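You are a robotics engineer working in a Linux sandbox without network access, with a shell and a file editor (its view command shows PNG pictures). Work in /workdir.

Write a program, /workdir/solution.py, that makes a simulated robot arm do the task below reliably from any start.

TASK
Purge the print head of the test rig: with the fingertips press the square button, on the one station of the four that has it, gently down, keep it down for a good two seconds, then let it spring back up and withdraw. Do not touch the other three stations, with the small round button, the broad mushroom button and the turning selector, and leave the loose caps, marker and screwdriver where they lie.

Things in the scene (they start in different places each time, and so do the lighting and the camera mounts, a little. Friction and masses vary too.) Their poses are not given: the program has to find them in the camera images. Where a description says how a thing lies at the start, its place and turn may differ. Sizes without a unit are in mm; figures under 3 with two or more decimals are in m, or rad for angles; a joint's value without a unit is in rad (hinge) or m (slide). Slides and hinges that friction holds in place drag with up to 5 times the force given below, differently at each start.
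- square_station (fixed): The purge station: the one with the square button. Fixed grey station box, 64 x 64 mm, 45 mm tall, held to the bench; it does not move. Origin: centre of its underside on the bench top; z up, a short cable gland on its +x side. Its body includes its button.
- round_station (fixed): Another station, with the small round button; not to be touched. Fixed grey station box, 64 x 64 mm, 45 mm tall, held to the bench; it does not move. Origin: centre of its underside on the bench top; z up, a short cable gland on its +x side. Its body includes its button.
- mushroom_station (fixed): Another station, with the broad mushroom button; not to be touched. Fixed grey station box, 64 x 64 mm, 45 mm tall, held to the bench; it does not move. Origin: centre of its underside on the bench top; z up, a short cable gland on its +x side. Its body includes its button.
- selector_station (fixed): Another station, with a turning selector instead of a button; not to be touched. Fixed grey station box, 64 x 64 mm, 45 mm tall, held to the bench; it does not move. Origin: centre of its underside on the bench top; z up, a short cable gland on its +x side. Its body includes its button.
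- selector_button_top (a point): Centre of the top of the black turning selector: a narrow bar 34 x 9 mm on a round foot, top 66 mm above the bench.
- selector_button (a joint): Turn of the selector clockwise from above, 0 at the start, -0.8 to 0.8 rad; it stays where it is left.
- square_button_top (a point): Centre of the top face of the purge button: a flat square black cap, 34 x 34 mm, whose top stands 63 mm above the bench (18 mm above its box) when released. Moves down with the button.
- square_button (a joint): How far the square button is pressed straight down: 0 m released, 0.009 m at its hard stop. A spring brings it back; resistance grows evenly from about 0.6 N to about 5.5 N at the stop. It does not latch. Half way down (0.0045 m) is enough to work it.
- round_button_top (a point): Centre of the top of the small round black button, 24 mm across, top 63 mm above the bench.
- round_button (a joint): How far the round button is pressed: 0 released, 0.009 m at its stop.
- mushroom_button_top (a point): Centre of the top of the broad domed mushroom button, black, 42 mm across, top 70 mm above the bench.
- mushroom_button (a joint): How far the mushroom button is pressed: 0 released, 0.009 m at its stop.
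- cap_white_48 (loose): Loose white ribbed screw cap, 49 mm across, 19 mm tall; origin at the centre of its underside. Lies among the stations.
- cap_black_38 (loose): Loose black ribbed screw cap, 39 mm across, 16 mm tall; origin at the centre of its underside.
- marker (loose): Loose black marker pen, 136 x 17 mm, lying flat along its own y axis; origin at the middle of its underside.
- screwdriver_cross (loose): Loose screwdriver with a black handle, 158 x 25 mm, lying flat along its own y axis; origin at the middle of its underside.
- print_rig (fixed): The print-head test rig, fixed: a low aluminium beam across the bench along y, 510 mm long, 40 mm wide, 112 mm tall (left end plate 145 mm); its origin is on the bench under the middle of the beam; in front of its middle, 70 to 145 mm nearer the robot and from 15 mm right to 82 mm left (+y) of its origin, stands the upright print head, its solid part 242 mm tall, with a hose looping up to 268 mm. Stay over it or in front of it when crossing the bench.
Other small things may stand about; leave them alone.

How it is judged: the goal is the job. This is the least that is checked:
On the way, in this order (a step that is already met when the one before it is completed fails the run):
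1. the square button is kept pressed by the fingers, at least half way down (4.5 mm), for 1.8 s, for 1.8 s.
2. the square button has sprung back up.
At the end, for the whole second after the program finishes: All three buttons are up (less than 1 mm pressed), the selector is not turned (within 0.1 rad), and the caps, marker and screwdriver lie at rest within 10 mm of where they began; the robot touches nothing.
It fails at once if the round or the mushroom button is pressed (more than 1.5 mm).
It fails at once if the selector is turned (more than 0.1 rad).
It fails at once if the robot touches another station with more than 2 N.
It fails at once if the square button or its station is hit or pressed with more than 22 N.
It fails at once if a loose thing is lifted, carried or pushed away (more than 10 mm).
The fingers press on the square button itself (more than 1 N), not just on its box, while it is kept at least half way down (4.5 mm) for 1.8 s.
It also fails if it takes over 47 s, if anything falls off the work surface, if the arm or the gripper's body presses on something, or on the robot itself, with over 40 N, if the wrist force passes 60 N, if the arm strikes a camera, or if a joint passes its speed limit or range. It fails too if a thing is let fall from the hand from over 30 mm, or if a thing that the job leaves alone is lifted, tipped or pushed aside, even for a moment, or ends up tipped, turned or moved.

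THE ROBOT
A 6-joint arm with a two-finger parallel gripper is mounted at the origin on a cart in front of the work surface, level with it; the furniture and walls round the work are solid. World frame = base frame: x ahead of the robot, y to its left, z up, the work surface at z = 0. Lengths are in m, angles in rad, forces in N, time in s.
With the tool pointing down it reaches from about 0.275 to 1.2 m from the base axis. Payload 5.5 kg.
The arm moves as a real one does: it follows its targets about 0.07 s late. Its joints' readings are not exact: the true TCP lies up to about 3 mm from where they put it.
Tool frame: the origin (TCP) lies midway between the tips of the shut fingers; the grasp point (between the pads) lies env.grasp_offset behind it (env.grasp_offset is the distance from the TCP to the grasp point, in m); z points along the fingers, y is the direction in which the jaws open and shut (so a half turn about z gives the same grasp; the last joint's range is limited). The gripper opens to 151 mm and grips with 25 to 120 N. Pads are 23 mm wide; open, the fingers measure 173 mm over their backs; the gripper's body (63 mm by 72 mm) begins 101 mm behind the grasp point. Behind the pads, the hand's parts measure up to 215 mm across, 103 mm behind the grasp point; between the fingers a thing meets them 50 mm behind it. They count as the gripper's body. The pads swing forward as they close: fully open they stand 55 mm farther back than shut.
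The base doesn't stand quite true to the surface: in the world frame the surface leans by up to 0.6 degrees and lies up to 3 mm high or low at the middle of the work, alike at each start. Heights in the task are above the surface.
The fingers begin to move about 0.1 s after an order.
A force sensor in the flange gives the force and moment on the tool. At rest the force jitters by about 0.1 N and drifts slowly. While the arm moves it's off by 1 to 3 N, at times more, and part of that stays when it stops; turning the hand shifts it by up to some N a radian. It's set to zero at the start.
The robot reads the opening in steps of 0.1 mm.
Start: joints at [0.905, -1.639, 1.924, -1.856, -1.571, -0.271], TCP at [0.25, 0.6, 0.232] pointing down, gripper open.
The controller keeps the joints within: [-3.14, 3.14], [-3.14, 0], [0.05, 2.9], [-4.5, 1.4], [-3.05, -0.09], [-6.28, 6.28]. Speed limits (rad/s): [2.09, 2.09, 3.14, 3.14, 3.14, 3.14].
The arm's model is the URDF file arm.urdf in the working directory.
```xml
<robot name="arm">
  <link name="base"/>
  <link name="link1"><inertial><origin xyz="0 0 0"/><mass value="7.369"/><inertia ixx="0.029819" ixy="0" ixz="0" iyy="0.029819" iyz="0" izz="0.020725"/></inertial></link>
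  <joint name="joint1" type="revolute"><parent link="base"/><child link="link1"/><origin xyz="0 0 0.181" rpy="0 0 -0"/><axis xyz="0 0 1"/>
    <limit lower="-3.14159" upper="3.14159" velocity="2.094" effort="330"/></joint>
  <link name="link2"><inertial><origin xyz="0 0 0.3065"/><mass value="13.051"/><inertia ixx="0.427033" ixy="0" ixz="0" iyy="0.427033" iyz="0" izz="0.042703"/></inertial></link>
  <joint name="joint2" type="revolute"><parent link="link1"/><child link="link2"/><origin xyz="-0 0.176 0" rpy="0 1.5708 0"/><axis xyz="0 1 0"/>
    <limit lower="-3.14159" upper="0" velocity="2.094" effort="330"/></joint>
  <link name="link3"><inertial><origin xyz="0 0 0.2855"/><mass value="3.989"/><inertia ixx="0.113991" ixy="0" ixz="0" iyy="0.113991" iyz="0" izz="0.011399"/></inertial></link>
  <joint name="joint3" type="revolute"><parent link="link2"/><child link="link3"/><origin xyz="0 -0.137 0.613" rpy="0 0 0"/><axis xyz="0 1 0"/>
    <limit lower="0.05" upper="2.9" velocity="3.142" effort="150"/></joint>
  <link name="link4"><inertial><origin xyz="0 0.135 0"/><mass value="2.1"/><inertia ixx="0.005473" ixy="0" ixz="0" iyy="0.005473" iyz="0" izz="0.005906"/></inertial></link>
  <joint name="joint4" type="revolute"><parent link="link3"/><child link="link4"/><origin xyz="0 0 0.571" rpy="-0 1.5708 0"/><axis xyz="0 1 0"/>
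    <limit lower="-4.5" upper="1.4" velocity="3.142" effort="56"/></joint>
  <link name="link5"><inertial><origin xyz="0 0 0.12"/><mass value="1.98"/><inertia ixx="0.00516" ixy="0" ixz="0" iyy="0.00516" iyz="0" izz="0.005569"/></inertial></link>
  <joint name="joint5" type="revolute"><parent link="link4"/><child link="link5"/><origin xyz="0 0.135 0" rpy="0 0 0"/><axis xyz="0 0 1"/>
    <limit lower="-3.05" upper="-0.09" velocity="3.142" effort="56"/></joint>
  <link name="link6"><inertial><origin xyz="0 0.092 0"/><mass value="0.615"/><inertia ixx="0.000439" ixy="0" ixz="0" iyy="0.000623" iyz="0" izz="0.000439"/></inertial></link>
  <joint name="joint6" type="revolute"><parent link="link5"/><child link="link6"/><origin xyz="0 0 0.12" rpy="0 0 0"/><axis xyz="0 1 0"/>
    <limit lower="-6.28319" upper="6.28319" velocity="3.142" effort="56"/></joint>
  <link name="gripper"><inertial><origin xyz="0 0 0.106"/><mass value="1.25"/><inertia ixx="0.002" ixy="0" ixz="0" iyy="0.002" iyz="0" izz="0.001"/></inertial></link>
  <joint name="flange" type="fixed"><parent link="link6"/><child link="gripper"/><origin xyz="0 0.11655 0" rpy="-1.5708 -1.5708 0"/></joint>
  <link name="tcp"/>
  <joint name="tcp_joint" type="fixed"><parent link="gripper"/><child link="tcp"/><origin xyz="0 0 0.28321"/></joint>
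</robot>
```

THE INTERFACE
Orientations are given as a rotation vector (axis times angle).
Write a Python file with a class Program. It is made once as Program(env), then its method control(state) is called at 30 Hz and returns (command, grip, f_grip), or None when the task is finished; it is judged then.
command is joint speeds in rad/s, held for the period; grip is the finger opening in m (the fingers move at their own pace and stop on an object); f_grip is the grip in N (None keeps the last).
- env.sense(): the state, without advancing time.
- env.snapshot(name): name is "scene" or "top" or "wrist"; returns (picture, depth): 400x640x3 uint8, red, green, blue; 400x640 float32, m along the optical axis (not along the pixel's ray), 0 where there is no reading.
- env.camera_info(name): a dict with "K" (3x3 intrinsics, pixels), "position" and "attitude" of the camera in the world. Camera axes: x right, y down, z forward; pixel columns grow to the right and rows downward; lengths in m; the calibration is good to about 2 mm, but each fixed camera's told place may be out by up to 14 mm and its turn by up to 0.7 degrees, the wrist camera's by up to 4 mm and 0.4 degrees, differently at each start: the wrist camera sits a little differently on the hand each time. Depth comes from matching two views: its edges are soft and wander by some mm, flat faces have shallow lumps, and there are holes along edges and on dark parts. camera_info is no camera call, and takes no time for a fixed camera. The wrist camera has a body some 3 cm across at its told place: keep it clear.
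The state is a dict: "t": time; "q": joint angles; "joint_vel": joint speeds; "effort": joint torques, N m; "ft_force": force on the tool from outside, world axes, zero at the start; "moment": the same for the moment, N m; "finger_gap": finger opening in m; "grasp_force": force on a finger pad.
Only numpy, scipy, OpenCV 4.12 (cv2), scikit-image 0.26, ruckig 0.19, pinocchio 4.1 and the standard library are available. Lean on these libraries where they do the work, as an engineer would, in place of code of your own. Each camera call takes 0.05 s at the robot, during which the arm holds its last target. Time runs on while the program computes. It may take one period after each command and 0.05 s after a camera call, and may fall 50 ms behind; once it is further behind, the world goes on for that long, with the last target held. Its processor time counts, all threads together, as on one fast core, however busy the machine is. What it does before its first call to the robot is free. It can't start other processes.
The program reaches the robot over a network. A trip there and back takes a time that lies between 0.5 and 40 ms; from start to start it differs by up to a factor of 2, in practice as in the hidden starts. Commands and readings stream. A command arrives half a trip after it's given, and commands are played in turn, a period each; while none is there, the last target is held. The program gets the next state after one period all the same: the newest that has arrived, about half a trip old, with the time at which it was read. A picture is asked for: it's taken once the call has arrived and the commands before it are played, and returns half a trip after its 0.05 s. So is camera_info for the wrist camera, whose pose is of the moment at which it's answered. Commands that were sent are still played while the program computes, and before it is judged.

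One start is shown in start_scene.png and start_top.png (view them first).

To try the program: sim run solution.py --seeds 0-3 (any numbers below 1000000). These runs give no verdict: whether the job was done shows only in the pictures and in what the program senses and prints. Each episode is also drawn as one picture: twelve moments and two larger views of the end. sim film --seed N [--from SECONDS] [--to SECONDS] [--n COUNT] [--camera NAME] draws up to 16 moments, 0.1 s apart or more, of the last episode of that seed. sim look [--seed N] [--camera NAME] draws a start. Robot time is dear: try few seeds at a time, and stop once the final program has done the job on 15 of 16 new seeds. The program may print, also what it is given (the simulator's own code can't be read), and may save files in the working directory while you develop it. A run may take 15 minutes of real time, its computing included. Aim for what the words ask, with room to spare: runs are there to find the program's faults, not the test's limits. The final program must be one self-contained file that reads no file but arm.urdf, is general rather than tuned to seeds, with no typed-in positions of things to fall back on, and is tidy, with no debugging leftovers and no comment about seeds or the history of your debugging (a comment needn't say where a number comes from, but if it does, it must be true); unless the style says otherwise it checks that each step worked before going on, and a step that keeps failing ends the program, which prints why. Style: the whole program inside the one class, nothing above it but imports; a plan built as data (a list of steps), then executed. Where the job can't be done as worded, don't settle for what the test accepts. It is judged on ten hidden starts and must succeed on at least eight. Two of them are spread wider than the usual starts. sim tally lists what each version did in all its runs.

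View /workdir/start_scene.png

View /workdir/start_top.png

```bash
cd /workdir; ls -la; sim --help; cat arm.urdf | head -5; nproc
```

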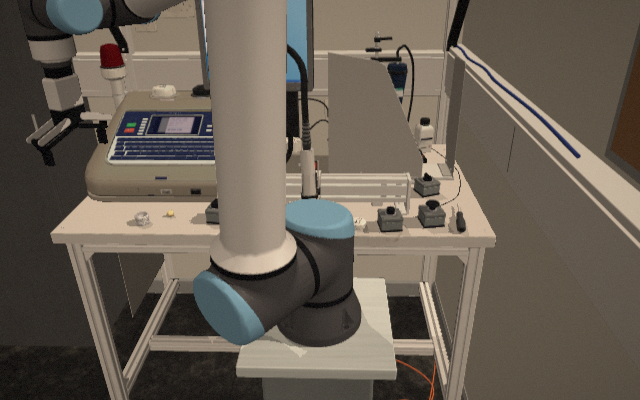

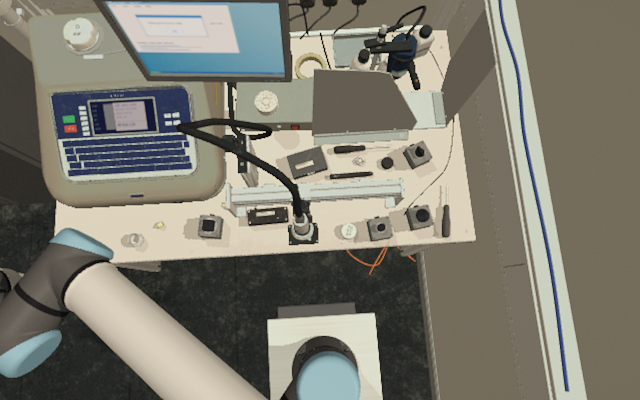

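```text
total 768
drwxr-xr-x  3 agent agent   4096 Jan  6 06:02 .
drwxr-xr-x 23 root  root    4096 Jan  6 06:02 ..
-rw-r--r--  1 agent agent   2863 Jan  1  1970 arm.urdf
drwxr-xr-x  2 agent agent   4096 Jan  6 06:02 pics
-rw-r--r--  1 agent agent 407006 Jan  1  1970 start_scene.png
-rw-r--r--  1 agent agent 357080 Jan  1  1970 start_top.png
usage: sim [-h] {run,look,film,tally} ...

positional arguments:
  {run,look,film,tally}

options:
  -h, --help            show this help message and exit
<robot name="arm">
  <link name="base"/>
  <link name="link1"><inertial><origin xyz="0 0 0"/><mass value="7.369"/><inertia ixx="0.029819" ixy="0" ixz="0" iyy="0.029819" iyz="0" izz="0.020725"/></inertial></link>
  <joint name="joint1" type="revolute"><parent link="base"/><child link="link1"/><origin xyz="0 0 0.181" rpy="0 0 -0"/><axis xyz="0 0 1"/>
    <limit lower="-3.14159" upper="3.14159" velocity="2.094" effort="330"/></joint>
4
```

```bash
cd /workdir; sim run --help; sim look --help; sim film --help; for s in 1 2 3 4 5 6; do sim look --seed $s --camera top; done; sim look --seed 1 --camera wrist; ls pics
```

```text
usage: sim run [-h] [--seeds SEEDS] [--film] program

positional arguments:
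  program

options:
  -h, --help     show this help message and exit
  --seeds SEEDS
  --film
usage: sim look [-h] [--seed SEED] [--camera CAMERA]

options:
  -h, --help       show this help message and exit
  --seed SEED
  --camera CAMERA
usage: sim film [-h] [--seed SEED] [--from START] [--to STOP] [--n N]
                [--camera CAMERA]

options:
  -h, --help       show this help message and exit
  --seed SEED
  --from START
  --to STOP
  --n N
  --camera CAMERA
picture: /workdir/pics/look_1.png
picture: /workdir/pics/look_2.png
picture: /workdir/pics/look_3.png
picture: /workdir/pics/look_4.png
picture: /workdir/pics/look_5.png
picture: /workdir/pics/look_6.png
picture: /workdir/pics/look_7.png
look_1.png
look_2.png
look_3.png
look_4.png
look_5.png
look_6.png
look_7.png
```

```bash
cd /workdir; python3 -c "
import cv2,numpy as np
I=[cv2.imread(f'pics/look_{i}.png') for i in range(1,8)]
print([i.shape for i in I])
cv2.imwrite('m.png',np.vstack([np.hstack(I[i:i+2]) for i in (0,2,4)]))"
```

View /workdir/m.png

View /workdir/pics/look_7.png

```text
[(400, 640, 3), (400, 640, 3), (400, 640, 3), (400, 640, 3), (400, 640, 3), (400, 640, 3), (400, 640, 3)]
```

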